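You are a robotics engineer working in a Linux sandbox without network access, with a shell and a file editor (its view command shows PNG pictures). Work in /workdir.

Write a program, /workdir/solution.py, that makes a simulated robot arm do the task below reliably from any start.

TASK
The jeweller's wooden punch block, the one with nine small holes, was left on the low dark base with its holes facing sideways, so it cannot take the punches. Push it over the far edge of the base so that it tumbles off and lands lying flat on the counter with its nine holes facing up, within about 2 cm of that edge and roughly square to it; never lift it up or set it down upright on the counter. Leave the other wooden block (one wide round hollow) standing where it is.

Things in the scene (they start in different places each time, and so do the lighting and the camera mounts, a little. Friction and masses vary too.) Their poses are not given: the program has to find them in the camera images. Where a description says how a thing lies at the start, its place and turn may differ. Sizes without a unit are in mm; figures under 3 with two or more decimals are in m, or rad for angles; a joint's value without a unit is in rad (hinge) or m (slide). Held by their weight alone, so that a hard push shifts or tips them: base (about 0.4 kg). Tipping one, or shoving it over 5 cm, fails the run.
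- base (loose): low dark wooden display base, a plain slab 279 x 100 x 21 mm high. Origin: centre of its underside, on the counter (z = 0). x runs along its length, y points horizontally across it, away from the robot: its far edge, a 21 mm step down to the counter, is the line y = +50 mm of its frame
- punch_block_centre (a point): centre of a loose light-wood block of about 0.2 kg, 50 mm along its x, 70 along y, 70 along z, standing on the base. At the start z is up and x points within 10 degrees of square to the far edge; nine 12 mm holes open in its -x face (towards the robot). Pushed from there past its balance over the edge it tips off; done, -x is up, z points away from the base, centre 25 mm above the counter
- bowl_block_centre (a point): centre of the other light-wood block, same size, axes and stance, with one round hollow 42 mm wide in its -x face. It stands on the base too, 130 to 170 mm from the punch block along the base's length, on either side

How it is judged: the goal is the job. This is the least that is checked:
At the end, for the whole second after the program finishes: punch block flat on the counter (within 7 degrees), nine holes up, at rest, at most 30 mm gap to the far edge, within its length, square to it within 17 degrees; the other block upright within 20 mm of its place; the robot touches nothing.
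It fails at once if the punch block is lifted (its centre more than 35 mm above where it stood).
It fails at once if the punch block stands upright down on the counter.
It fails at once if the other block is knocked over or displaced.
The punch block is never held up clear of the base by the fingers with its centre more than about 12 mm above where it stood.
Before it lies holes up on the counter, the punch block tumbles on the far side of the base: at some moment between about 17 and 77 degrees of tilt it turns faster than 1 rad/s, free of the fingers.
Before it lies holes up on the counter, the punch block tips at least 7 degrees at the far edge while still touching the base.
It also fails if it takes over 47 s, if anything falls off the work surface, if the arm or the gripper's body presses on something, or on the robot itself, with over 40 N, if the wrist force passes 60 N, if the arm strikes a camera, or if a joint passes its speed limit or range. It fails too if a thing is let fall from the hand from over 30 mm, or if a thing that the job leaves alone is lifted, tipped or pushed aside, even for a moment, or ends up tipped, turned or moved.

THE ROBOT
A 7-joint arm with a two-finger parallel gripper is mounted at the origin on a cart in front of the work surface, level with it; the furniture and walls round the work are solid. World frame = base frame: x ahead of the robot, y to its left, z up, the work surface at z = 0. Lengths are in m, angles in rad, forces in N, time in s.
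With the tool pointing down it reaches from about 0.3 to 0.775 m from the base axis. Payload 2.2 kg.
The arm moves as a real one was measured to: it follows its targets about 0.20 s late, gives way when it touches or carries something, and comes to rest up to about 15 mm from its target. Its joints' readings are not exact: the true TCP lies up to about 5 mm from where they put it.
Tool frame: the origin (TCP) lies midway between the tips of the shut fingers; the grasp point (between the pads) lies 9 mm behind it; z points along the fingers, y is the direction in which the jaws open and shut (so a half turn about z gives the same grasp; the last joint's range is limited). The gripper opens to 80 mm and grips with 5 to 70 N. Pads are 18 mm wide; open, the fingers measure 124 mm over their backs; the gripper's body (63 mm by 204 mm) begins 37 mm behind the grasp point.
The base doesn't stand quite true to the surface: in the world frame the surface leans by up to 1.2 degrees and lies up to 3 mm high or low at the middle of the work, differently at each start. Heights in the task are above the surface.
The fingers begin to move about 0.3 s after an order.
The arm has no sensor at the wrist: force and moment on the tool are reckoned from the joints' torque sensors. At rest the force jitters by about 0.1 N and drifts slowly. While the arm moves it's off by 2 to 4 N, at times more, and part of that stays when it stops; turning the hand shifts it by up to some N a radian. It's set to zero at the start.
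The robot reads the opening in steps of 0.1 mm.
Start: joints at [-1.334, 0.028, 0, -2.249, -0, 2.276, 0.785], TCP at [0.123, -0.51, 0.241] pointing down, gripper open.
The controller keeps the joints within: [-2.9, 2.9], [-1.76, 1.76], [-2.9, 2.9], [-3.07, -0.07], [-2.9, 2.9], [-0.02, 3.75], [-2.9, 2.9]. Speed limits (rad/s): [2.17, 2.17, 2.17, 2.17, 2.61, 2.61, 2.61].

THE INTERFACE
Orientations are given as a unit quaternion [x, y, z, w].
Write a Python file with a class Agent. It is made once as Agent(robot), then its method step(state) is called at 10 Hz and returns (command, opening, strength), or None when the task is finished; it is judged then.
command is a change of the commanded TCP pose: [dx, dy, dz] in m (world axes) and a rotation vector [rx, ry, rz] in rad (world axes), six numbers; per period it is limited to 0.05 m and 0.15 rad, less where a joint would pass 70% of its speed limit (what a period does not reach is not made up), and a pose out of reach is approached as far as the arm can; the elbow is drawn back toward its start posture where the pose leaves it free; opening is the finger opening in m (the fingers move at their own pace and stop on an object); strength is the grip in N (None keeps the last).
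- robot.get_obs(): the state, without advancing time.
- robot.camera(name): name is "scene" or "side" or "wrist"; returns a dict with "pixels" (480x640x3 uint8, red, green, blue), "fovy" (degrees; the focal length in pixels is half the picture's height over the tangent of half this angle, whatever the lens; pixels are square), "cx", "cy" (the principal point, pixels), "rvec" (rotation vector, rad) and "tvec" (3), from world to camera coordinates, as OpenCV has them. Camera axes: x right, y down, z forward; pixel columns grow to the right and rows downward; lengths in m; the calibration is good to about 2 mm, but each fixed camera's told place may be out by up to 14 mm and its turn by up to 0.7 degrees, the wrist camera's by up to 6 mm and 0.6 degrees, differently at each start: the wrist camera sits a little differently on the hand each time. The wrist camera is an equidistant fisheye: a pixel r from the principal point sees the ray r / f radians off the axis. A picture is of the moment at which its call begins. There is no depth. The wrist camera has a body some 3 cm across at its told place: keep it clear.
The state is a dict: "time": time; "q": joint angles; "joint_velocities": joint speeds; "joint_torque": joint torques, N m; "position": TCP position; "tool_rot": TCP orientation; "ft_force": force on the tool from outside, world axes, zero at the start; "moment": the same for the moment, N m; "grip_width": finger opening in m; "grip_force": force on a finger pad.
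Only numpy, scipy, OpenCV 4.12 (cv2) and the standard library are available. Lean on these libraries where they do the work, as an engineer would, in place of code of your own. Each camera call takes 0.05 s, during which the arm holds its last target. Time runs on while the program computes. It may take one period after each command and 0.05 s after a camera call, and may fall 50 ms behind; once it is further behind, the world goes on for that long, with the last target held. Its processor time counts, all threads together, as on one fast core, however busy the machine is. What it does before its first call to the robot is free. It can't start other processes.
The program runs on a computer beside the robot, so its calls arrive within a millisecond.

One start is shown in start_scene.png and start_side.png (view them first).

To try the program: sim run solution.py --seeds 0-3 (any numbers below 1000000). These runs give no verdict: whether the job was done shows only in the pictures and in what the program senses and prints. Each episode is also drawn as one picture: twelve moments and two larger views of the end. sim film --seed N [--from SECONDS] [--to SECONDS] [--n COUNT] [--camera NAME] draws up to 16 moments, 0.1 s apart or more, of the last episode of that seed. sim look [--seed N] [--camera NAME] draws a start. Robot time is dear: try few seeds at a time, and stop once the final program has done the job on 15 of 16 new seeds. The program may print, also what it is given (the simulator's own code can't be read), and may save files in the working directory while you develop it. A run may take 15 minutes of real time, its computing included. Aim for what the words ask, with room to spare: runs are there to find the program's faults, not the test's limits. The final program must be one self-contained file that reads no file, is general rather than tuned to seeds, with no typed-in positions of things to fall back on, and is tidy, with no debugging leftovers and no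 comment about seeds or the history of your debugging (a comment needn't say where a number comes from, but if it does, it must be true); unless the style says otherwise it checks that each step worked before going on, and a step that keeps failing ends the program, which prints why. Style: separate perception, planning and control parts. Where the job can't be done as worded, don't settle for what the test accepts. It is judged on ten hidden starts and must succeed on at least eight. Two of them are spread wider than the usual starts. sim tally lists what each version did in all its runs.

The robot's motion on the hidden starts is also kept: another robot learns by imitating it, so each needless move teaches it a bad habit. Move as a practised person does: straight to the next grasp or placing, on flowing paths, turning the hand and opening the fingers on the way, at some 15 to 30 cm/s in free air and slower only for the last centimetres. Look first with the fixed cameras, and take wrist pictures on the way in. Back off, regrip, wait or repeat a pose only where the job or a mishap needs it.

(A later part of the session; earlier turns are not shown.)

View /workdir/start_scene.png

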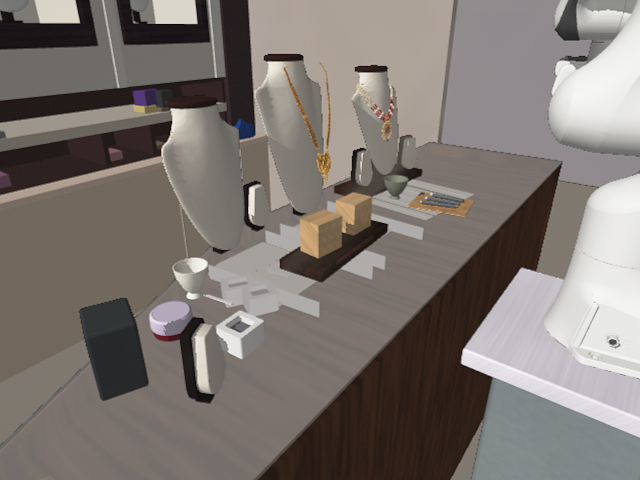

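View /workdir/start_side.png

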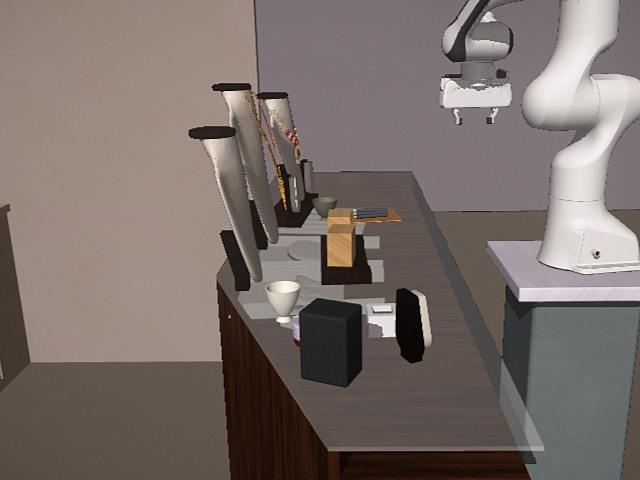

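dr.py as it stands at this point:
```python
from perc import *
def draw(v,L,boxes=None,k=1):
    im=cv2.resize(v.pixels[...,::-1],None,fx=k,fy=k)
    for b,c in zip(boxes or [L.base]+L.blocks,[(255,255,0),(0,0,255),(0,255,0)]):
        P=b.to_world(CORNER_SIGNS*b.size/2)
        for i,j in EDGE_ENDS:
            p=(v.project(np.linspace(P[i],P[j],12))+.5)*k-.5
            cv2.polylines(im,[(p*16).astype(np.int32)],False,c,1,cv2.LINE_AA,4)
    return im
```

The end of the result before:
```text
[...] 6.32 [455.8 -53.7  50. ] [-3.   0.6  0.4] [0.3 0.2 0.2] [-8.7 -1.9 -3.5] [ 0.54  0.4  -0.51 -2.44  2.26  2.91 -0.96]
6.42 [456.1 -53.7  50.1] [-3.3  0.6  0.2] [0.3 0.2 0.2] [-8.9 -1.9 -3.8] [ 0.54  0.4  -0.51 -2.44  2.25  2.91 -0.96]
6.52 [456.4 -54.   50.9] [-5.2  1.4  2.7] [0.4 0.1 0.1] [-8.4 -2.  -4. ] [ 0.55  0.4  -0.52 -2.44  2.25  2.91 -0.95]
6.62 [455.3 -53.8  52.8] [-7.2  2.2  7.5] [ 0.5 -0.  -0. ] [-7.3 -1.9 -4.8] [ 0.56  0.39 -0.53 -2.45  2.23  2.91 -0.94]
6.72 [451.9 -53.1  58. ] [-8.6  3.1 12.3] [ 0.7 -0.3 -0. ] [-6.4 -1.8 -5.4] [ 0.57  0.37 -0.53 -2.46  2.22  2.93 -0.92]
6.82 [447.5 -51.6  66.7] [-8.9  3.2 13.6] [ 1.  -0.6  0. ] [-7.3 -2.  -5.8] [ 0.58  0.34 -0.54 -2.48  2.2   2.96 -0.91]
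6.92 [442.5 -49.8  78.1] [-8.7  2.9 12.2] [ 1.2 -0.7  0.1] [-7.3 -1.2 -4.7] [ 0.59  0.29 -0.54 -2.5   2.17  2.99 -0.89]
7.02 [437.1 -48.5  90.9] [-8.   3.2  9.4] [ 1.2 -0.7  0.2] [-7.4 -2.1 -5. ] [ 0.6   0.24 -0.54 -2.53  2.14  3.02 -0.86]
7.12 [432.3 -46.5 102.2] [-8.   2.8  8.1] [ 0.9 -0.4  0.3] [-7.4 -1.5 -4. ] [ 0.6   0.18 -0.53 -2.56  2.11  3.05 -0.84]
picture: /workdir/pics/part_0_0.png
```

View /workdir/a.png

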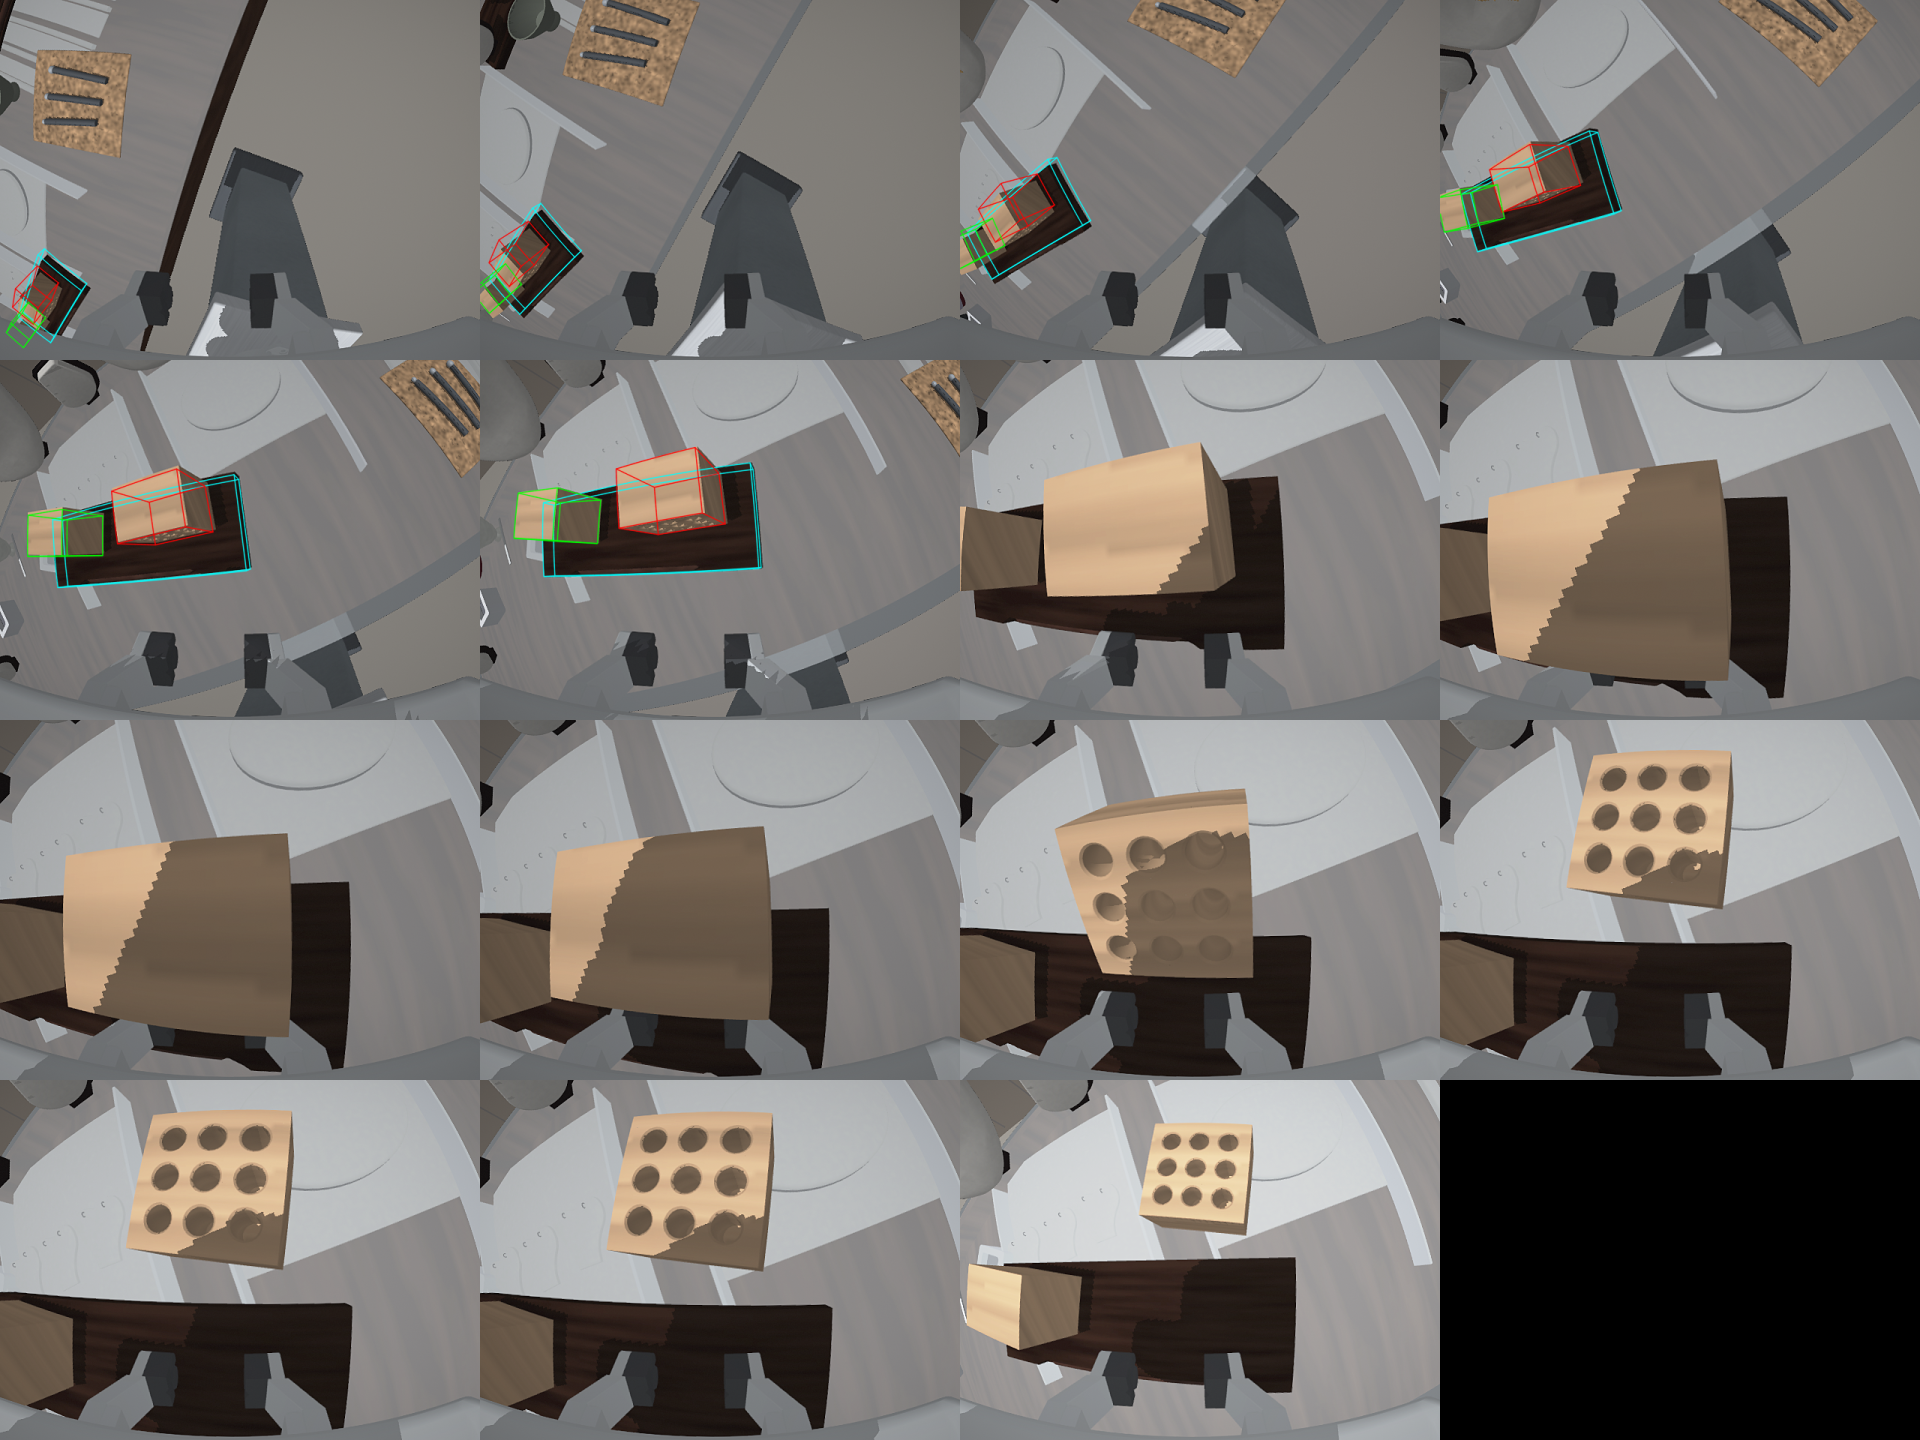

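```bash
cd /workdir; cat > kin.py <<'E'
import numpy as np
from scipy.spatial.transform import Rotation
A=[0,0,0,.0825,-.0825,0,.088];D=[.333,0,.316,0,.384,0,0];AL=np.array([0,-1,1,1,-1,1,1])*np.pi/2
Q0=np.array([-1.334,0.028,0,-2.249,0,2.276,0.785])
def fk(q,L=0.107+0.1124):
    T=np.eye(4);zs=[];os_=[]
    for a,d,al,t in zip(A,D,AL,q):
        ca,sa,c,s=np.cos(al),np.sin(al),np.cos(t),np.sin(t)
        T=T@np.array([[c,-s,0,a],[s*ca,c*ca,-sa,-d*sa],[s*sa,c*sa,ca,d*ca],[0,0,0,1]]);zs.append(T[:3,2]);os_.append(T[:3,3])
    p=T[:3,3]+L*T[:3,2];R=T[:3,:3]@Rotation.from_euler('z',-np.pi/4).as_matrix()
    zs=np.array(zs);return p,R,np.vstack([np.cross(zs,p-np.array(os_)).T,zs.T])
if __name__=='__main__':
    import pickle,glob
    np.set_printoptions(precision=3,suppress=True,linewidth=200)
    X=[];Y=[]
    for f in glob.glob('data/run_*'):
        log,_=pickle.load(open(f,'rb'))
        print(fk(log[30][0]['q'])[0],log[30][0]['position'])
        for i in range(3,len(log)-1):
            q=log[i][0]['q'];n=np.linalg.svd(fk(q)[2])[2][-1];n*=np.sign(n[2])
            dt=log[i+1][0]['time']-log[i][0]['time']
            X.append(n*(Q0-q));Y.append(n@(log[i+1][0]['q']-q)/dt)
            if i%4==0:print(q,n,round(Y[-1],3))
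    w=np.linalg.lstsq(np.array(X),np.array(Y),rcond=None)[0];print(w,np.std(Y),np.std(Y-np.array(X)@w))
E
python3 kin.py
cat > meas.py <<'E'
import pickle,sys,glob
from dr import *
def fitbox(v,P,k,x0=None):
    L=Layout(P);b=L.base
    light=v.outline(v.light);dark=v.outline(v.dark,v.light)
    c=b.to_local(L.blocks[k].centre)
    def mk(x):
        B=Box(b.to_world([x[3],x[6],x[4]]),b.axes@yaw_matrix(x[5]),BASE_SIZE)
        return Box(B.to_world([0.085+x[0],c[1]+x[1],0.025-0.0105]),B.axes@yaw_matrix(x[2]),np.array([.07,.07,.05])),B
    x=np.array([.02,0,0,0,0,0,0])
    for g in (50,20,6,3):
        a,B=mk(x);l=light[abs(a.angle_outside(v.eye,light))*v.focal<g];d=dark[abs(B.angle_outside(v.eye,dark))*v.focal<g]
        x=least_squares(lambda x:np.r_[np.r_[mk(x)[0].angle_outside(v.eye,l),mk(x)[1].angle_outside(v.eye,d)]*v.focal+.5,x[3:]*100],x,loss='soft_l1',x_scale=.01).x
    return x,len(l)
if __name__=='__main__':
  for f in sorted(glob.glob('data/run_*')):
    log,shots=pickle.load(open(f,'rb'))
    n,t,d,P,st=[s for s in shots if s[0]=='wrist'][-1]
    L=Layout(P);k=int(np.argmin([np.linalg.norm(b.centre-st['position']) for b in L.blocks]))
    x,n=fitbox(View(d,True),P,k)
    print(f,'centre gap %.1f lat %.1f yaw %.1f (start %.1f) base shift %.1f %.1f %.1f n=%d'%(x[0]*1e3,x[1]*1e3,np.degrees(x[2]),np.degrees(P[8+3*k]),x[3]*1e3,x[4]*1e3,np.degrees(x[5]),n))
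E
python3 meas.py; sim film --seed 1 --from 5.0 --to 6.5 --n 16 --camera wrist
```

View /workdir/pics/part_0_0.png

```text
[ 0.425 -0.037  0.048] [ 0.425 -0.037  0.048]
[-1.319  0.021  0.017 -2.274  0.     2.277  0.791] [-0.706  0.     0.708 -0.    -0.019  0.     0.014] -0.009
[-1.208 -0.125  0.083 -2.475  0.085  2.343  0.744] [-0.699 -0.007  0.699  0.002  0.122 -0.007 -0.091] -0.144
[-0.98  -0.326  0.086 -2.723  0.318  2.436  0.392] [-0.635 -0.012  0.664  0.018  0.314 -0.063 -0.23 ] -0.108
[-0.683 -0.378  0.042 -2.839  0.557  2.532  0.021] [-0.604  0.002  0.652  0.034  0.361 -0.118 -0.255] -0.05
[-0.366 -0.321  0.014 -2.865  0.872  2.641 -0.383] [-0.637  0.01   0.67   0.038  0.288 -0.15  -0.195] -0.048
[-0.118 -0.065  0.028 -2.77   1.345  2.778 -0.829] [-0.705  0.     0.707  0.004  0.036 -0.042 -0.018] -0.005
[-0.104  0.182  0.039 -2.632  1.61   2.809 -1.114] [-0.704  0.006  0.7    0.002 -0.047  0.115 -0.009] -0.008
[-0.086  0.313  0.04  -2.525  1.656  2.826 -1.166] [-0.695  0.011  0.689  0.008 -0.07   0.191 -0.032] -0.024
[-0.066  0.316  0.041 -2.504  1.656  2.84  -1.145] [-0.693  0.011  0.69   0.009 -0.071  0.192 -0.033] -0.022
[-0.05   0.316  0.043 -2.486  1.631  2.847 -1.091] [-0.691  0.011  0.691  0.006 -0.081  0.192 -0.024] -0.007
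[-0.042  0.335  0.047 -2.455  1.584  2.852 -1.033] [-0.687  0.011  0.69   0.001 -0.106  0.201 -0.006] 0.01
[-0.038  0.359  0.053 -2.418  1.542  2.858 -0.983] [-0.681  0.012  0.687 -0.003 -0.134  0.213  0.013] 0.023
[-0.038  0.382  0.064 -2.382  1.503  2.865 -0.935] [-0.675  0.014  0.684 -0.008 -0.162  0.222  0.032] 0.024
[-0.038  0.395  0.07  -2.371  1.498  2.873 -0.928] [-0.672  0.016  0.682 -0.009 -0.171  0.229  0.036] 0.009
[-0.041  0.395  0.075 -2.371  1.495  2.878 -0.926] [-0.672  0.017  0.682 -0.01  -0.173  0.229  0.038] 0.049
[-0.056  0.333  0.076 -2.412  1.388  2.878 -0.826] [-0.675  0.012  0.682 -0.02  -0.19   0.194  0.078] 0.117
[ 0.384 -0.046  0.083] [ 0.384 -0.046  0.083]
[-1.32   0.02   0.017 -2.275  0.     2.278  0.795] [-0.706  0.     0.708 -0.    -0.019  0.     0.014] -0.005
[-1.213 -0.135  0.088 -2.493  0.071  2.367  0.816] [-0.696 -0.008  0.698  0.002  0.135 -0.006 -0.1  ] -0.136
[-0.983 -0.376  0.108 -2.789  0.279  2.52   0.663] [-0.593 -0.018  0.644  0.019  0.389 -0.06  -0.279] -0.092
[-0.666 -0.48   0.109 -2.972  0.521  2.713  0.491] [-0.477 -0.007  0.59   0.045  0.528 -0.118 -0.36 ] 0.099
[-0.213 -0.446  0.097 -3.052  0.991  2.995  0.214] [-0.446  0.016  0.554  0.082  0.553 -0.173 -0.39 ] 0.16
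[ 0.133 -0.257 -0.101 -2.906  1.742  3.12  -0.485] [-0.68   0.004  0.693 -0.037 -0.077 -0.162  0.151] -0.297
[ 0.055 -0.031 -0.058 -2.73   2.342  3.07  -1.129] [-0.699 -0.002  0.711 -0.011 -0.042 -0.016  0.063] -0.152
[ 0.165  0.264 -0.173 -2.544  2.537  2.98  -1.333] [-0.657 -0.015  0.576  0.059  0.251  0.098 -0.401] -0.383
[ 0.316  0.334 -0.296 -2.495  2.529  2.965 -1.287] [-0.629 -0.045  0.54   0.069  0.283  0.12  -0.46 ] -0.374
[ 0.401  0.338 -0.374 -2.487  2.428  2.956 -1.166] [-0.638 -0.064  0.564  0.072  0.254  0.14  -0.426] -0.277
[ 0.452  0.355 -0.425 -2.47   2.338  2.941 -1.065] [-0.644 -0.082  0.582  0.074  0.224  0.163 -0.397] -0.191
[ 0.483  0.384 -0.459 -2.445  2.274  2.924 -0.992] [-0.644 -0.099  0.591  0.076  0.201  0.186 -0.382] -0.129
[ 0.522  0.398 -0.493 -2.444  2.261  2.913 -0.967] [-0.642 -0.113  0.589  0.077  0.195  0.197 -0.382] -0.092
[ 0.55   0.401 -0.52  -2.445  2.247  2.908 -0.948] [-0.641 -0.122  0.59   0.077  0.19   0.203 -0.379] -0.182
[ 0.593  0.292 -0.536 -2.504  2.171  2.99  -0.886] [-0.66  -0.093  0.621  0.069  0.185  0.164 -0.324] -0.105
[-0.125  2.839  0.58  14.494  1.055  0.393 -0.082] 0.1662328180232976 0.07440027330423694
data/run_0.454_0.025.pkl centre gap 24.9 lat 1.8 yaw -7.7 (start 3.3) base shift -1.9 -1.4 0.2 n=532
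data/run_0.466_0.043.pkl centre gap 23.3 lat 5.5 yaw -6.3 (start -2.2) base shift 0.4 -0.6 -0.1 n=528
picture: /workdir/pics/part_1_1.png
```

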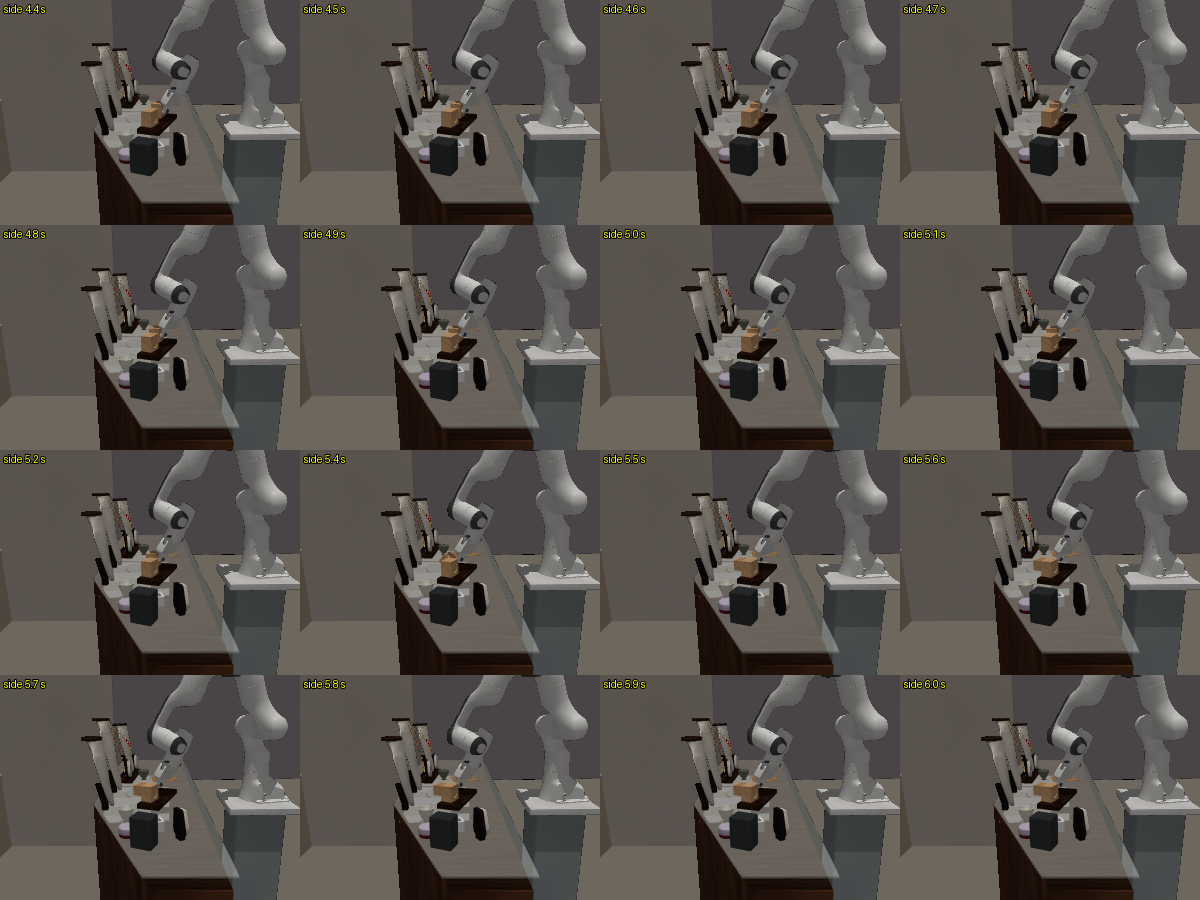

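```bash
cd /workdir; cat > t4.py <<'E'
import pickle,sys,glob
from dr import *
np.set_printoptions(precision=1,suppress=True,linewidth=200)
def track(f,show=None):
    log,shots=pickle.load(open(f,'rb'))
    W=[s for s in shots if s[0]=='wrist'];L=Layout(W[-1][3]);b=L.base
    k=int(np.argmin([np.linalg.norm(c.centre-W[-1][4]['position']) for c in L.blocks]))
    c=b.to_local(L.blocks[k].centre);x=np.array([c[0],c[1],c[2],0,0,L.params[8+3*k]])
    print(f,'start',c*1e3,np.degrees(x[5]))
    for n,t,d,P,st in W:
        tp=b.to_local(st['position'])
        if tp[2]>.06:continue
        v=View(d,True);light=v.outline(v.light)
        mk=lambda x:Box(b.to_world(x[:3]),b.axes@Rotation.from_rotvec(x[3:]).as_matrix(),BLOCK_SIZE)
        x[0]=max(x[0],tp[0]+.032);x0=x.copy()
        light=light[L.blocks[1-k].angle_outside(v.eye,light)*v.focal>25]
        for g in (90,40,15,5):
            l=light[abs(mk(x).angle_outside(v.eye,light))*v.focal<g]
            x=least_squares(lambda x:np.r_[mk(x).angle_outside(v.eye,l)*v.focal+.5,(x-x0)*[100,100,100,10,3,3]],x,loss='soft_l1',x_scale=.01).x
        print(' %.2f tcp'%t,(tp-[0,c[1],.0105])*1e3,'blk',(x[:3]-[0,c[1],.0105])*1e3,np.degrees(x[3:]),len(l))
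        if x[4]>.5:break
if __name__=='__main__':
    for f in sys.argv[1:]:track(f)
E
python3 t4.py data/run_*
cat > p2d.py <<'E'
import numpy as np,itertools
def sim(mu,muf,muc,h,ov,rise,v):
    # edge at x=0,z=0 ; finger slides block until overhang ov, then climbs with slope rise
    n=len(mu);x=np.full(n,-.027);z=np.full(n,.035);th=np.zeros(n);vx=np.zeros(n);vz=vx.copy();w=vx.copy()
    I=(.05**2+.07**2)/12;dt=4e-5;K=1e5;C=400;t=0;ovt=np.full(n,np.nan)
    for it in range(int(2.2/dt)):
        t+=dt;c,s=np.cos(th),np.sin(th);Fx=np.zeros(n);Fz=np.full(n,-9.81);T=np.zeros(n)
        def con(px,pz,nx,nz,pen,m,ux=0,uz=0):
            nonlocal Fx,Fz,T
            rx,rz=px-x,pz-z;ax=vx+w*rz-ux;az=vz-w*rx-uz
            N=np.where(pen>0,np.maximum(K*pen-C*(ax*nx+az*nz),0),0);vt=ax*nz-az*nx
            f=-np.clip(vt*3000,-m*N,m*N);fx=N*nx+f*nz;fz=N*nz-f*nx
            Fx+=fx;Fz+=fz;T+=rz*fx-rx*fz
        for a,b in((-.025,-.035),(.025,-.035),(.025,.035)):
            px=x+a*c+b*s;pz=z-a*s+b*c
            con(px,pz,0,1,np.where(px<0,np.where(pz>-.003,-pz,-1),-.021-pz),np.where(px<0,mu,muc))
        lx=-x*c+z*s;lz=-x*s-z*c
        con(0,0,s,c,np.where((abs(lx)<.025)&(lz<-.03),lz+.035,-1),mu)
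        fx=np.minimum(-.0521+v*t,-.014);mv=(fx<-.014)*v;up=np.maximum(fx-(ov-.05),0);fz=h+rise*up
        lx=(fx-x)*c-(fz-z)*s;lz=(fx-x)*s+(fz-z)*c
        con(fx,fz,c,-s,np.where((abs(lz)<.035)&(lx<-.02),lx+.025,-1),muf,mv,mv*rise*(up>0))
        vx+=Fx*dt;vz+=Fz*dt;w+=T/I*dt;x+=vx*dt;z+=vz*dt;th+=w*dt
    return (x-.035)*1e3,np.degrees(th)
fr=[(.25,1,.25),(.4,1,.4),(.6,1,.6),(.8,1,.8),(.4,.5,.4),(.6,.5,.6)]
cf=[(.031,.1,0,.035),(.031,.1,0,.02),(.04,.1,0,.035),(.05,.1,0,.035),(.058,.1,0,.035)]+[(h,o,r,.03) for h in(.031,.042) for r in (.6,1.) for o in(.002,.007,.012,.017)]
P=np.array([f+c for c in cf for f in fr]).T
g,th=sim(*P)
print(fr)
for i,c in enumerate(cf):print(c,' '.join('%5.1f/%3.0f'%(g[j],th[j]) for j in range(i*6,i*6+6)))
E
time python3 p2d.py
```

```text
data/run_0.454_0.025.pkl start [ 16.8 -75.2  45.5] 3.3246864218784986
 3.62 tcp [-32.  -11.5  45.8] blk [13.7 -1.6 34.8] [0.1 0.4 3.6] 647
 4.07 tcp [-14.4  -1.1  17.6] blk [15.2 -1.8 35.1] [0.1 0.9 2.5] 951
 4.52 tcp [-2.7  0.1 23.1] blk [26.3 -1.9 35.1] [ 0.1  0.7 -0.3] 906
 4.97 tcp [ 9.8 -0.3 27.7] blk [39.2 -1.9 35.9] [0.1 5.4 1. ] 870
 5.42 tcp [24.3  0.2 28.2] blk [77.7 -1.6 41.2] [  1.4 -23.9   0.8] 657
 5.67 tcp [28.2  0.1 26.7] blk [106.9  -1.2   3.6] [ -2.4 -89.6  -8.3] 769
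 5.92 tcp [28.6  0.3 25.9] blk [106.9  -1.3   3.7] [ -2.7 -89.6  -8.1] 774
 6.17 tcp [29.5  0.4 26.3] blk [106.9  -1.2   3.6] [ -2.7 -89.7  -8.1] 774
data/run_0.466_0.043.pkl start [ -1.4 -61.9  45.5] -2.2297519746639893
 3.61 tcp [-49.4  -3.8  19.5] blk [-1.5  0.8 35.1] [ 0.1  0.3 -1.8] 856
 4.06 tcp [-33.5  -2.7  20.6] blk [-1.2  0.4 35.4] [ 0.1  0.1 -1.6] 886
 4.51 tcp [-22.9  -0.3  25.3] blk [ 6.8  1.9 35.3] [0.2 0.3 1.5] 846
 4.96 tcp [-9.   0.8 28.6] blk [20.6  2.9 35.9] [0.1 1.4 1.6] 822
 5.41 tcp [ 5.5  0.2 27.8] blk [34.9  2.3 35.6] [0.2 0.7 1.5] 819
 5.86 tcp [20.2 -0.6 29. ] blk [51.1  1.7 36. ] [ 0.3 10.   2.2] 844
 6.01 tcp [26.3 -0.1 28.7] blk [73.4  1.4 27.5] [ 1.2 49.   2.4] 896
[(0.25, 1, 0.25), (0.4, 1, 0.4), (0.6, 1, 0.6), (0.8, 1, 0.8), (0.4, 0.5, 0.4), (0.6, 0.5, 0.6)]
(0.031, 0.1, 0, 0.035)  29.1/ 90  19.0/ 90  13.5/ 90  11.9/ 90  16.1/ 90   8.6/ 90
(0.031, 0.1, 0, 0.02)  28.5/ 90  18.3/ 90  13.2/ 90  11.8/ 90  16.1/ 90   8.5/ 90
(0.04, 0.1, 0, 0.035)  28.7/ 90  16.0/ 90   9.7/ 90   6.0/ 90  18.0/ 90   7.9/ 90
(0.05, 0.1, 0, 0.035)  30.7/ 90  17.8/ 90   7.8/ 90   4.0/ 90  18.5/ 90  10.1/ 90
(0.058, 0.1, 0, 0.035)  32.3/ 90  18.2/ 90   8.5/ 90   3.9/ 90  18.4/ 90   0.5/ 90
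(0.031, 0.002, 0.6, 0.03)  32.8/ 90  18.6/ 90   8.7/ 90   3.8/ 90  18.7/ 90   8.7/ 90
(0.031, 0.007, 0.6, 0.03)  32.7/ 90  18.4/ 90   7.8/ 90   4.0/ 90  18.3/ 90   7.8/ 90
(0.031, 0.012, 0.6, 0.03)  32.4/ 90  17.9/ 90   8.3/ 90   4.5/ 90  18.0/ 90   8.0/ 90
(0.031, 0.017, 0.6, 0.03)  31.2/ 90  16.0/ 90  10.1/ 90   6.2/ 90  16.5/ 90   8.5/ 90
(0.031, 0.002, 1.0, 0.03)  33.0/ 90  18.5/ 90  11.9/ 90   4.1/ 90  18.4/ 90  11.9/ 90
(0.031, 0.007, 1.0, 0.03)  32.8/ 90  18.4/ 90   9.2/ 90   3.8/ 90  18.3/ 90   9.1/ 90
(0.031, 0.012, 1.0, 0.03)  32.8/ 90  18.4/ 90   7.8/ 90   4.0/ 90  18.4/ 90   7.8/ 90
(0.031, 0.017, 1.0, 0.03)  33.0/ 90  17.2/ 90   9.1/ 90   5.4/ 90  17.2/ 90   8.5/ 90
(0.042, 0.002, 0.6, 0.03)  33.0/ 90  18.7/ 90  10.9/ 90   4.0/ 90  18.6/ 90  10.9/ 90
(0.042, 0.007, 0.6, 0.03)  32.8/ 90  18.7/ 90   8.5/ 90   3.8/ 90  18.5/ 90   8.9/ 90
(0.042, 0.012, 0.6, 0.03)  32.4/ 90  18.3/ 90   7.8/ 90   3.9/ 90  18.2/ 90   8.4/ 90
(0.042, 0.017, 0.6, 0.03)  32.7/ 90  17.2/ 90   8.7/ 90   4.3/ 90  18.0/ 90   8.2/ 90
(0.042, 0.002, 1.0, 0.03)  32.6/ 90 -35.9/ 19 -38.3/ 25 -38.3/ 25 -35.9/ 19 -38.2/ 25
(0.042, 0.007, 1.0, 0.03)  32.6/ 90  18.6/ 90 -35.8/ 23 -36.0/ 24  18.5/ 90 -35.8/ 23
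(0.042, 0.012, 1.0, 0.03)  32.6/ 90  18.4/ 90   7.8/ 90   3.9/ 90  18.4/ 90   8.5/ 90
(0.042, 0.017, 1.0, 0.03)  33.0/ 90  17.6/ 90   8.5/ 90   4.2/ 90  18.0/ 90   8.1/ 90

real	0m8.837s
user	0m9.134s
sys	0m0.007s
```

```bash
cd /workdir; python3 - <<'E'
s=open('p2d.py').read()
s=s[:s.index('fr=[')].replace("int(2.2/dt)","int(2.4/dt)").replace("-.0521+v*t","-.0671+v*t").replace("-.027)","-.042)").replace(",-.014)",",-.008)").replace("fx<-.014","fx<-.008")
s+='''
fr=[(.25,1,.25),(.33,1,.33),(.45,1,.45),(.7,1,.7),(.5,1,.25),(.25,1,.5),(.33,.5,.33)]
cf=[(h,.005,r,v) for h in(.010,.018,.025,.035,.045,.062) for r in (0,-.3) for v in (.03,.08,.15)]
P=np.array([f+c for c in cf for f in fr]).T
g,th=sim(*P)
print(fr);m=len(fr)
for i,c in enumerate(cf):print('%-28s'%(c,),' '.join('%5.1f/%3.0f'%(g[j],th[j]) for j in range(i*m,i*m+m)))
'''
open('p2d2.py','w').write(s)
E
python3 p2d2.py
```

```text
[(0.25, 1, 0.25), (0.33, 1, 0.33), (0.45, 1, 0.45), (0.7, 1, 0.7), (0.5, 1, 0.25), (0.25, 1, 0.5), (0.33, 0.5, 0.33)]
(0.01, 0.005, 0, 0.03)        38.2/ 90  32.7/ 90  29.7/ 90  30.4/ 90  39.4/ 90  26.9/ 90  29.9/ 90
(0.01, 0.005, 0, 0.08)        44.5/ 90  39.2/ 90  35.5/ 90  34.0/ 90  45.1/ 90  33.7/ 90  37.1/ 90
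(0.01, 0.005, 0, 0.15)        48.4/ 90  42.6/ 90  38.5/ 90  35.5/ 90  47.9/ 90  37.9/ 90  43.0/ 90
(0.01, 0.005, -0.3, 0.03)     40.7/ 90  36.2/ 90  34.0/ 90  32.4/ 90  44.2/ 90  29.4/ 90  32.3/ 90
(0.01, 0.005, -0.3, 0.08)     43.5/ 90  38.2/ 90  34.7/ 90  32.5/ 90  44.5/ 90  32.5/ 90  36.2/ 90
(0.01, 0.005, -0.3, 0.15)     45.7/ 90  39.8/ 90  35.7/ 90  33.2/ 90  45.5/ 90  34.7/ 90  39.1/ 90
(0.018, 0.005, 0, 0.03)       34.6/ 90  28.4/ 90  24.1/ 90  23.0/ 90  33.3/ 90  22.6/ 90  24.1/ 90
(0.018, 0.005, 0, 0.08)       39.1/ 90  32.8/ 90  28.5/ 90  26.4/ 90  39.3/ 90  27.1/ 90  29.2/ 90
(0.018, 0.005, 0, 0.15)       44.9/ 90  38.7/ 90  34.2/ 90  30.8/ 90  44.7/ 90  33.4/ 90  36.4/ 90
(0.018, 0.005, -0.3, 0.03)    39.0/ 90  34.0/ 90  31.8/ 90  33.9/ 90  41.7/ 90  27.9/ 90  29.6/ 90
(0.018, 0.005, -0.3, 0.08)    46.5/ 90  41.5/ 90  37.3/ 90  35.6/ 90  46.6/ 90  36.0/ 90  38.2/ 90
(0.018, 0.005, -0.3, 0.15)    49.4/ 90  43.5/ 90  39.3/ 90  36.4/ 90  48.5/ 90  39.1/ 90  44.9/ 90
(0.025, 0.005, 0, 0.03)       30.9/ 90  25.3/ 90  19.9/ 90  16.5/ 90  22.3/ 90  20.4/ 90  21.1/ 90
(0.025, 0.005, 0, 0.08)       35.9/ 90  28.6/ 90  23.1/ 90  18.9/ 90  29.4/ 90  23.3/ 90  24.6/ 90
(0.025, 0.005, 0, 0.15)       40.8/ 90  33.6/ 90  27.9/ 90  22.7/ 90  39.4/ 90  28.2/ 90  30.4/ 90
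(0.025, 0.005, -0.3, 0.03)    34.9/ 90  28.8/ 90  25.0/ 90  24.7/ 90  35.8/ 90  22.8/ 90  23.5/ 90
(0.025, 0.005, -0.3, 0.08)    39.8/ 90  34.3/ 90  30.9/ 90  29.8/ 90  41.2/ 90  28.9/ 90  30.9/ 90
(0.025, 0.005, -0.3, 0.15)    47.7/ 90  41.3/ 90  36.7/ 90  33.7/ 90  46.7/ 90  36.6/ 90  39.8/ 90
(0.035, 0.005, 0, 0.03)       28.4/ 90  21.2/ 90  15.9/ 90   9.6/ 90  15.3/ 90  18.3/ 90  20.9/ 90
(0.035, 0.005, 0, 0.08)       30.0/ 90  23.3/ 90  17.4/ 90  10.4/ 90  16.6/ 90  19.6/ 90  20.3/ 90
(0.035, 0.005, 0, 0.15)       35.3/ 90  27.2/ 90  19.9/ 90  12.7/ 90  22.4/ 90  22.5/ 90  23.4/ 90
(0.035, 0.005, -0.3, 0.03)    29.5/ 90  23.5/ 90  17.8/ 90  12.8/ 90  19.0/ 90  19.5/ 90  20.1/ 90
(0.035, 0.005, -0.3, 0.08)    34.1/ 90  27.0/ 90  20.7/ 90  14.8/ 90  23.7/ 90  22.1/ 90  22.1/ 90
(0.035, 0.005, -0.3, 0.15)    40.3/ 90  32.7/ 90  26.4/ 90  20.3/ 90  37.6/ 90  27.5/ 90  29.0/ 90
(0.045, 0.005, 0, 0.03)       29.9/ 90  20.3/ 90  14.2/ 90   5.9/ 90  14.9/ 90  17.9/ 90  22.7/ 90
(0.045, 0.005, 0, 0.08)       28.9/ 90  20.2/ 90  14.2/ 90   5.9/ 90  15.2/ 90  17.9/ 90  22.4/ 90
(0.045, 0.005, 0, 0.15)       29.7/ 90  21.7/ 90  15.5/ 90   6.2/ 90  16.2/ 90  19.1/ 90  21.1/ 90
(0.045, 0.005, -0.3, 0.03)    28.8/ 90  20.2/ 90  14.2/ 90   7.8/ 90  14.8/ 90  17.9/ 90  22.0/ 90
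(0.045, 0.005, -0.3, 0.08)    28.8/ 90  21.4/ 90  15.2/ 90   8.7/ 90  15.4/ 90  18.7/ 90  21.9/ 90
(0.045, 0.005, -0.3, 0.15)    33.3/ 90  25.2/ 90  18.4/ 90  10.6/ 90  18.1/ 90  21.2/ 90  21.3/ 90
(0.062, 0.005, 0, 0.03)       33.0/ 90  23.9/ 90  16.2/ 90  41.4/ 90  17.4/ 90  21.0/ 90  23.4/ 90
(0.062, 0.005, 0, 0.08)       32.0/ 90  23.2/ 90  16.5/ 90  -3.1/107  17.6/ 90  19.8/ 90  23.7/ 90
(0.062, 0.005, 0, 0.15)       30.6/ 90  22.8/ 90  16.3/ 90  -5.8/107  17.7/ 90  18.1/ 90  23.9/ 90
(0.062, 0.005, -0.3, 0.03)    32.4/ 90  22.9/ 90  15.8/ 90   5.1/ 90  16.1/ 90  20.3/ 90  23.6/ 90
(0.062, 0.005, -0.3, 0.08)    31.2/ 90  22.3/ 90  15.8/ 90  69.9/ 90  16.3/ 90  18.8/ 90  23.9/ 90
(0.062, 0.005, -0.3, 0.15)    29.8/ 90  22.4/ 90  16.2/ 90 -27.9/ 69  16.8/ 90  17.9/ 90  23.3/ 90
```

```bash
cd /workdir; cat > t5.py <<'E'
import pickle,numpy as np
from scipy.optimize import least_squares
from scipy import signal
np.set_printoptions(precision=3,suppress=True,linewidth=200)
log,_=pickle.load(open('data/run_0.466_0.043.pkl','rb'))
T=np.array([l[0]['time'] for l in log]);X=np.array([l[0]['position'] for l in log]);C=X[0]+np.cumsum([l[3][:3] for l in log],axis=0)
Tc=np.r_[T[1:]-.1,T[-1]]
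tt=np.arange(T[0],T[-1],.005)
U=np.array([C[i] if i>=0 else X[0] for i in np.searchsorted(Tc,tt,'right')-1])
def f(p):
    o=[]
    for a in range(3):
        y=signal.lsim(([p[0]**2],[1,2*p[1]*p[0],p[0]**2]),U[:,a]-X[0,a],tt-tt[0])[1]+X[0,a]
        o.append(X[:,a]-np.interp(T-p[2],tt,y))
    return np.array(o).T*1e3
r=least_squares(lambda p:np.diff(f(p),axis=0).ravel(),[12,1,.03],diff_step=1e-2);print(r.x)
e=f(r.x)
for i in range(len(T)):print('%.2f'%T[i],e[i].round(1),(log[i][4]*1e3).round(1),(log[i][3][:3]*1e3).round(1),np.degrees(log[i][5]).round(1))
E
python3 t5.py
cat > t6.py <<'E'
from kin import *
from scipy.interpolate import BSpline
np.set_printoptions(precision=2,suppress=True,linewidth=200)
def run(x,y,yaw,pitch,lean,late):
    q=Q0.copy();s,R0,_=fk(q);R0=Rotation.from_matrix(R0);B=Rotation.from_euler('z',yaw)
    P=lambda a,z:np.array([x,y,.063+z])+B.apply([a-.034,0,0])
    hover=P(-.035,.11);mid=(s+hover)/2;mid[:2]*=max(1,.42/np.linalg.norm(mid[:2]));mid[2]=.22
    sp=BSpline([0,0,0,0,.45,.75,1,1,1,1],[s,mid,hover,P(-.03,.025),P(-.025,0),P(-.008,0)],3)
    pts=sp(np.linspace(0,1,300));arc=np.r_[0,np.cumsum(np.linalg.norm(np.diff(pts,axis=0),axis=1))]
    a=0;v=0;mx=0;Q=[];y0=-1.334
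    while a<arc[-1]+.045:
        v=min(v+.07,.28,np.sqrt(.04**2+.5*max(arc[-1]-a-v*.1,0)));a+=v*.1
        p=np.array([np.interp(a,arc,pts[:,i]) for i in range(3)])+B.apply([max(0,a-arc[-1]),0,0])
        f=min(1,a/(arc[-1]-.07));f=f*f*(3-2*f);g=f**late
        R=Rotation.from_rotvec(g*(B*Rotation.from_euler('yx',[-pitch,lean],degrees=True)*B.inv()).as_rotvec())*Rotation.from_euler('z',y0+(yaw-y0)*f)*Rotation.from_euler('x',np.pi)
        q0=q.copy()
        for i in range(3):
            pp,RR,J=fk(q);Jp=np.linalg.pinv(J);q=q+Jp@np.r_[p-pp,(R*Rotation.from_matrix(RR).inv()).as_rotvec()]
            if i==0:q+=(np.eye(7)-Jp@J)@((Q0-q)*[0,1,1,1,1,1,0])*.07
        mx=max(mx,abs(q-q0).max()*10);Q.append(q)
    Q=np.array(Q);return mx,abs(Q[:,4]).max(),Q[:,3].min(),abs(Q[:,2]).max()
for pitch,lean,late in((10,0,1),(10,0,4),(10,4,4),(7,4,4),(14,4,4)):
    r=np.array([run(x,y,yaw,pitch,l,late) for x in(.42,.48,.56) for y in(-.22,0,.3) for yaw in(-.4,0,.4) for l in(-lean,lean)])
    print(pitch,lean,late,r.max(0),r.min(0)[2],np.median(r,0),np.percentile(r,90,axis=0))
E
OMP_NUM_THREADS=1 python3 t6.py
```

```text
[9.52  0.667 0.13 ]
0.21 [0. 0. 0.] [0. 0. 0.] [ 4.   5.7 -0.5] [0. 0. 0.]
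0.31 [0. 0. 0.] [-0. -0. -0.] [ 7.9 11.5 -1.1] [ 0. -0. -0.]
0.41 [ 0.4 -0.3 -0.3] [-1.1 -0.6  0.4] [11.7 17.1 -1.6] [-0.  -0.  -0.1]
0.51 [ 1.4 -1.1 -2.3] [-1.2  1.5  2.3] [15.5 23.3 -1.9] [-0.4 -0.1 -0.6]
0.61 [ 3.1 -1.8 -5.4] [-1.6  4.   5.2] [15.3 23.9 -1.4] [-0.9 -0.3 -1.2]
0.71 [ 5.9 -2.8 -7.6] [-3.2  6.5  7.1] [14.9 24.5 -1.2] [-1.2 -0.7 -1.8]
0.81 [ 9.8 -3.5 -8.6] [-5.3  9.2  7.5] [14.4 25.  -1.2] [-1.3 -0.9 -1.5]
0.91 [13.4 -3.4 -8.3] [-8.8  8.2  6.4] [13.5 24.9 -1.6] [-1.4 -1.1 -0.9]
1.01 [15.4 -2.7 -7.6] [-10.8   5.5   4.4] [13.  24.4 -2.2] [-1.3 -1.1 -0.5]
1.16 [13.9 -2.4 -6.3] [-7.7  2.8  1. ] [13.5 23.9 -3.1] [-1.1 -0.4 -2. ]
1.26 [11.6 -1.9 -5.6] [-1.   6.  -1.5] [14.7 24.6 -3.8] [-1.  -0.8 -0.8]
1.36 [11.4 -0.4 -5.6] [ 1.   3.9 -2.3] [15.  24.3 -4.3] [-0.9 -0.9 -0.1]
1.51 [11.9  1.5 -5.9] [-0.5 -3.9 -1.7] [14.5 22.7 -4.5] [-0.7 -0.2 -1.9]
1.61 [11.2  2.4 -5.7] [ 3.7 -0.4 -2.7] [15.2 23.5 -5.1] [-0.5 -0.6 -0.5]
1.71 [11.2  3.7 -5.3] [ 3.7 -2.1 -2.8] [15.  23.1 -5.6] [-0.5 -0.7  0.3]
1.86 [10.1  4.9 -4.9] [ 1.1 -8.1 -1.8] [14.3 21.9 -6. ] [-0.4  0.2 -1.6]
1.96 [ 8.9  5.3 -4.3] [ 4.9 -3.2 -3.1] [14.8 22.8 -7.1] [-0.3 -0.2 -0.1]
2.06 [ 8.1  6.9 -2.3] [ 5.  -4.3 -4.9] [11.3 24.  -8.9] [-0.3  0.   0.7]
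2.21 [6.1 8.9 1.3] [ 3.1 -9.8 -6.9] [ 11.6  22.1 -10.7] [-0.3  1.2 -1. ]
2.31 [4.3 9.6 2.4] [ 6.1 -4.4 -9.5] [ 11.9  21.3 -13.2] [-0.3  0.9 -0.1]
2.41 [ 2.7 10.7  2.6] [ 6.2 -4.3 -9.5] [ 10.1  16.8 -14.3] [-0.7  1.   1.3]
2.56 [-2.8 11.1  2.4] [ 8.4 -8.6 -5.9] [  8.6  11.2 -16.7] [-0.8  1.3  0.2]
2.66 [-5.4  9.1  2.8] [12.1 -2.8 -8. ] [  6.8   6.8 -18.9] [-0.7  0.9  1.2]
2.76 [-6.5  7.4  4.4] [11.4 -2.1 -8.8] [  4.6   2.  -17.4] [-1.2  1.1  1.4]
2.91 [-8.2  5.2  7. ] [ 8.2 -3.3 -7.1] [  3.1  -0.3 -15.7] [-1.1  1.1  1. ]
3.01 [-8.8  3.2  6.7] [ 6.8 -1.7 -9.1] [  3.3   0.  -14.1] [-0.9  0.7  1. ]
3.11 [-8.6  2.1  6.6] [ 4.3 -1.3 -6.8] [  4.5   0.8 -11. ] [-1.1  0.7  0.8]
3.21 [-8.3  1.7  6.5] [ 1.7 -0.7 -1.2] [ 5.9  1.7 -6. ] [-1.   0.6  0.7]
3.31 [-7.8  1.8  6.3] [-0.2 -0.   0.9] [ 5.4  1.8 -2.1] [-0.9  0.4  0.5]
3.41 [-7.   1.4  6. ] [-1.4  1.2  3.2] [ 3.7  1.6 -0.1] [-0.8  0.1  0.3]
3.51 [-6.   0.7  5.2] [-1.9  2.6  5.8] [2.6 1.6 1. ] [-0.7 -0.1  0.2]
3.61 [-5.2  0.2  4.1] [-2.5  3.3  8.2] [2.8 1.8 1.6] [-0.6 -0.2  0.1]
3.76 [-4.4  0.   2.3] [-3.8  2.7  9.4] [2.5 1.7 1.8] [-0.2 -0.1 -0.4]
3.86 [-4.1 -0.1  1.5] [-3.4  2.6  8.9] [2.6 1.7 1.7] [-0.   0.1 -0.6]
3.96 [-3.7 -0.4  1.1] [-3.2  2.4  7.7] [2.7 1.6 1.5] [ 0.1  0.3 -0.7]
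4.06 [-3.4 -0.6  0.5] [-3.6  1.8  6.4] [2.6 1.5 1.2] [ 0.1  0.4 -0.6]
4.21 [-4.  -0.9 -0.6] [-1.7  1.5  4.8] [3.  1.4 0.9] [ 0.2  0.5 -0.3]
4.31 [-4.7 -1.1 -1.1] [0.2 1.5 4.1] [3.3 1.4 0.8] [ 0.2  0.4 -0. ]
4.41 [-4.9 -1.1 -1.2] [0.9 1.2 3. ] [3.5 1.4 0.5] [0.1 0.5 0.2]
4.51 [-4.9 -1.  -0.7] [0.4 0.5 1.7] [3.4 1.2 0.3] [0.  0.5 0.3]
4.66 [-5.1 -0.7  0.2] [ 0.9 -0.2 -0.4] [ 3.5  1.1 -0.1] [-0.   0.5  0.3]
4.76 [-5.3 -0.5  0.5] [ 1.7 -0.3 -1.2] [ 3.6  1.1 -0.3] [-0.1  0.5  0.3]
4.86 [-5.5 -0.5  0.6] [ 1.7 -0.3 -1.5] [ 3.7  1.1 -0.4] [-0.1  0.4  0.3]
4.96 [-5.6 -0.5  0.7] [ 0.8 -0.6 -1.6] [ 3.5  1.  -0.4] [-0.1  0.3  0.2]
5.11 [-5.9 -0.5  0.7] [ 0.8 -0.5 -1.3] [ 3.5  1.  -0.3] [-0.1  0.3  0.2]
5.21 [-6.1 -0.5  0.6] [ 1.5 -0.2 -0.9] [ 3.6  1.1 -0.2] [-0.1  0.2  0.1]
5.31 [-6.1 -0.5  0.6] [ 1.3 -0.1 -0.7] [ 3.6  1.1 -0.2] [-0.1  0.2  0.1]
5.41 [-6.  -0.6  1. ] [ 0.1 -0.2 -0.8] [ 3.3  1.1 -0.2] [-0.1  0.1  0.1]
5.56 [-5.9 -0.7  1.6] [-0.1  0.1 -1.1] [ 3.3  1.2 -0.3] [-0.1  0.2  0.1]
5.66 [-6.  -0.8  1.9] [ 0.5  0.4 -1.3] [ 3.4  1.2 -0.3] [-0.   0.2  0.1]
5.76 [-5.9 -1.   2.4] [ 0.3  0.6 -1.6] [ 3.4  1.3 -0.4] [-0.   0.2  0.1]
5.86 [-5.6 -1.   2.9] [-0.8  0.3 -2. ] [ 0.2  0.2 -0.4] [-0.   0.2  0.1]
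6.01 [-4.9 -0.3  3. ] [-1.5 -0.4 -1.7] [-0.3 -0.1 -0.3] [-0.1  0.2  0. ]
6.16 [-5.2 -0.1  2. ] [-1.9 -1.  -0.3] [-0.4 -0.2 -0.1] [-0.1  0.1  0. ]
6.26 [-5.3 -0.   1.3] [-2.1 -1.2  0.7] [-0.4 -0.2  0.1] [-0.   0.1  0. ]
6.41 [-5.1  0.3  0.9] [-1.8 -1.4  1.4] [-0.4 -0.3  0.3] [ 0.1 -0.  -0. ]
6.51 [-4.7  0.7  0.9] [-1.7 -1.6  1.5] [-0.3 -0.3  0.3] [ 0.1 -0.  -0. ]
6.66 [-4.   1.2  0.7] [-1.8 -1.8  1.4] [-0.4 -0.4  0.3] [ 0.2 -0.  -0. ]
6.76 [-3.7  1.6  0.6] [-1.8 -1.9  1.4] [-0.4 -0.4  0.3] [ 0.2 -0.  -0. ]
6.91 [-3.2  2.   0.2] [-1.9 -1.9  1.3] [-5.  -1.8 10.3] [ 0.3 -0.  -0. ]
7.01 [-2.9  2.   0.1] [-1.9 -1.7  1.3] [-5.  -1.8 10.3] [ 0.3 -0.  -0. ]
7.11 [-1.4  1.4 -1.6] [-3.9 -1.   4.3] [-5.4 -1.6 10.9] [ 0.3 -0.2 -0.1]
7.21 [ 2.3  0.6 -5.2] [-7.6  0.1  8.3] [-6.1 -1.4 11.7] [ 0.5 -0.3 -0. ]
7.31 [ 6.  -0.  -8.3] [-11.2   0.9  11.9] [-6.9 -1.3 12.5] [ 0.7 -0.4  0.1]
7.41 [ 8.8 -0.5 -9.7] [-13.1   1.6  12.2] [-7.2 -1.1 12.5] [ 0.9 -0.3  0.2]
7.51 [10.9 -0.8 -9.8] [-13.6   2.1  10.2] [-2.7  0.4  2. ] [ 1.2 -0.2  0.3]
7.61 [12.2 -1.  -9.3] [-12.8   2.2   7.3] [-2.6  0.4  1.5] [ 1.4 -0.   0.4]
7.71 [12.6 -0.3 -8.7] [-11.4   1.    6. ] [-2.3  0.2  1.2] [1.3 0.2 0.5]
10 0 1 [ 5.09  1.24 -2.41  0.91] -2.99260789426558 [ 1.08  0.47 -2.8   0.39] [ 2.03  0.85 -2.54  0.74]
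10 0 4 [ 5.06  1.24 -2.4   0.91] -2.9883993819083012 [ 1.05  0.47 -2.76  0.39] [ 2.    0.85 -2.49  0.71]
10 4 4 [ 7.45  1.37 -2.4   1.06] -2.9974409122853793 [ 1.06  0.54 -2.76  0.4 ] [ 1.97  0.91 -2.49  0.7 ]
7 4 4 [ 3.53  0.96 -2.4   0.75] -2.9663189828256957 [ 0.91  0.37 -2.76  0.4 ] [ 1.44  0.69 -2.48  0.63]
14 4 4 [ 9.75  1.66 -2.4   2.86] -3.0364075085428004 [ 1.44  0.75 -2.77  0.43] [ 3.82  1.27 -2.51  0.89]
```

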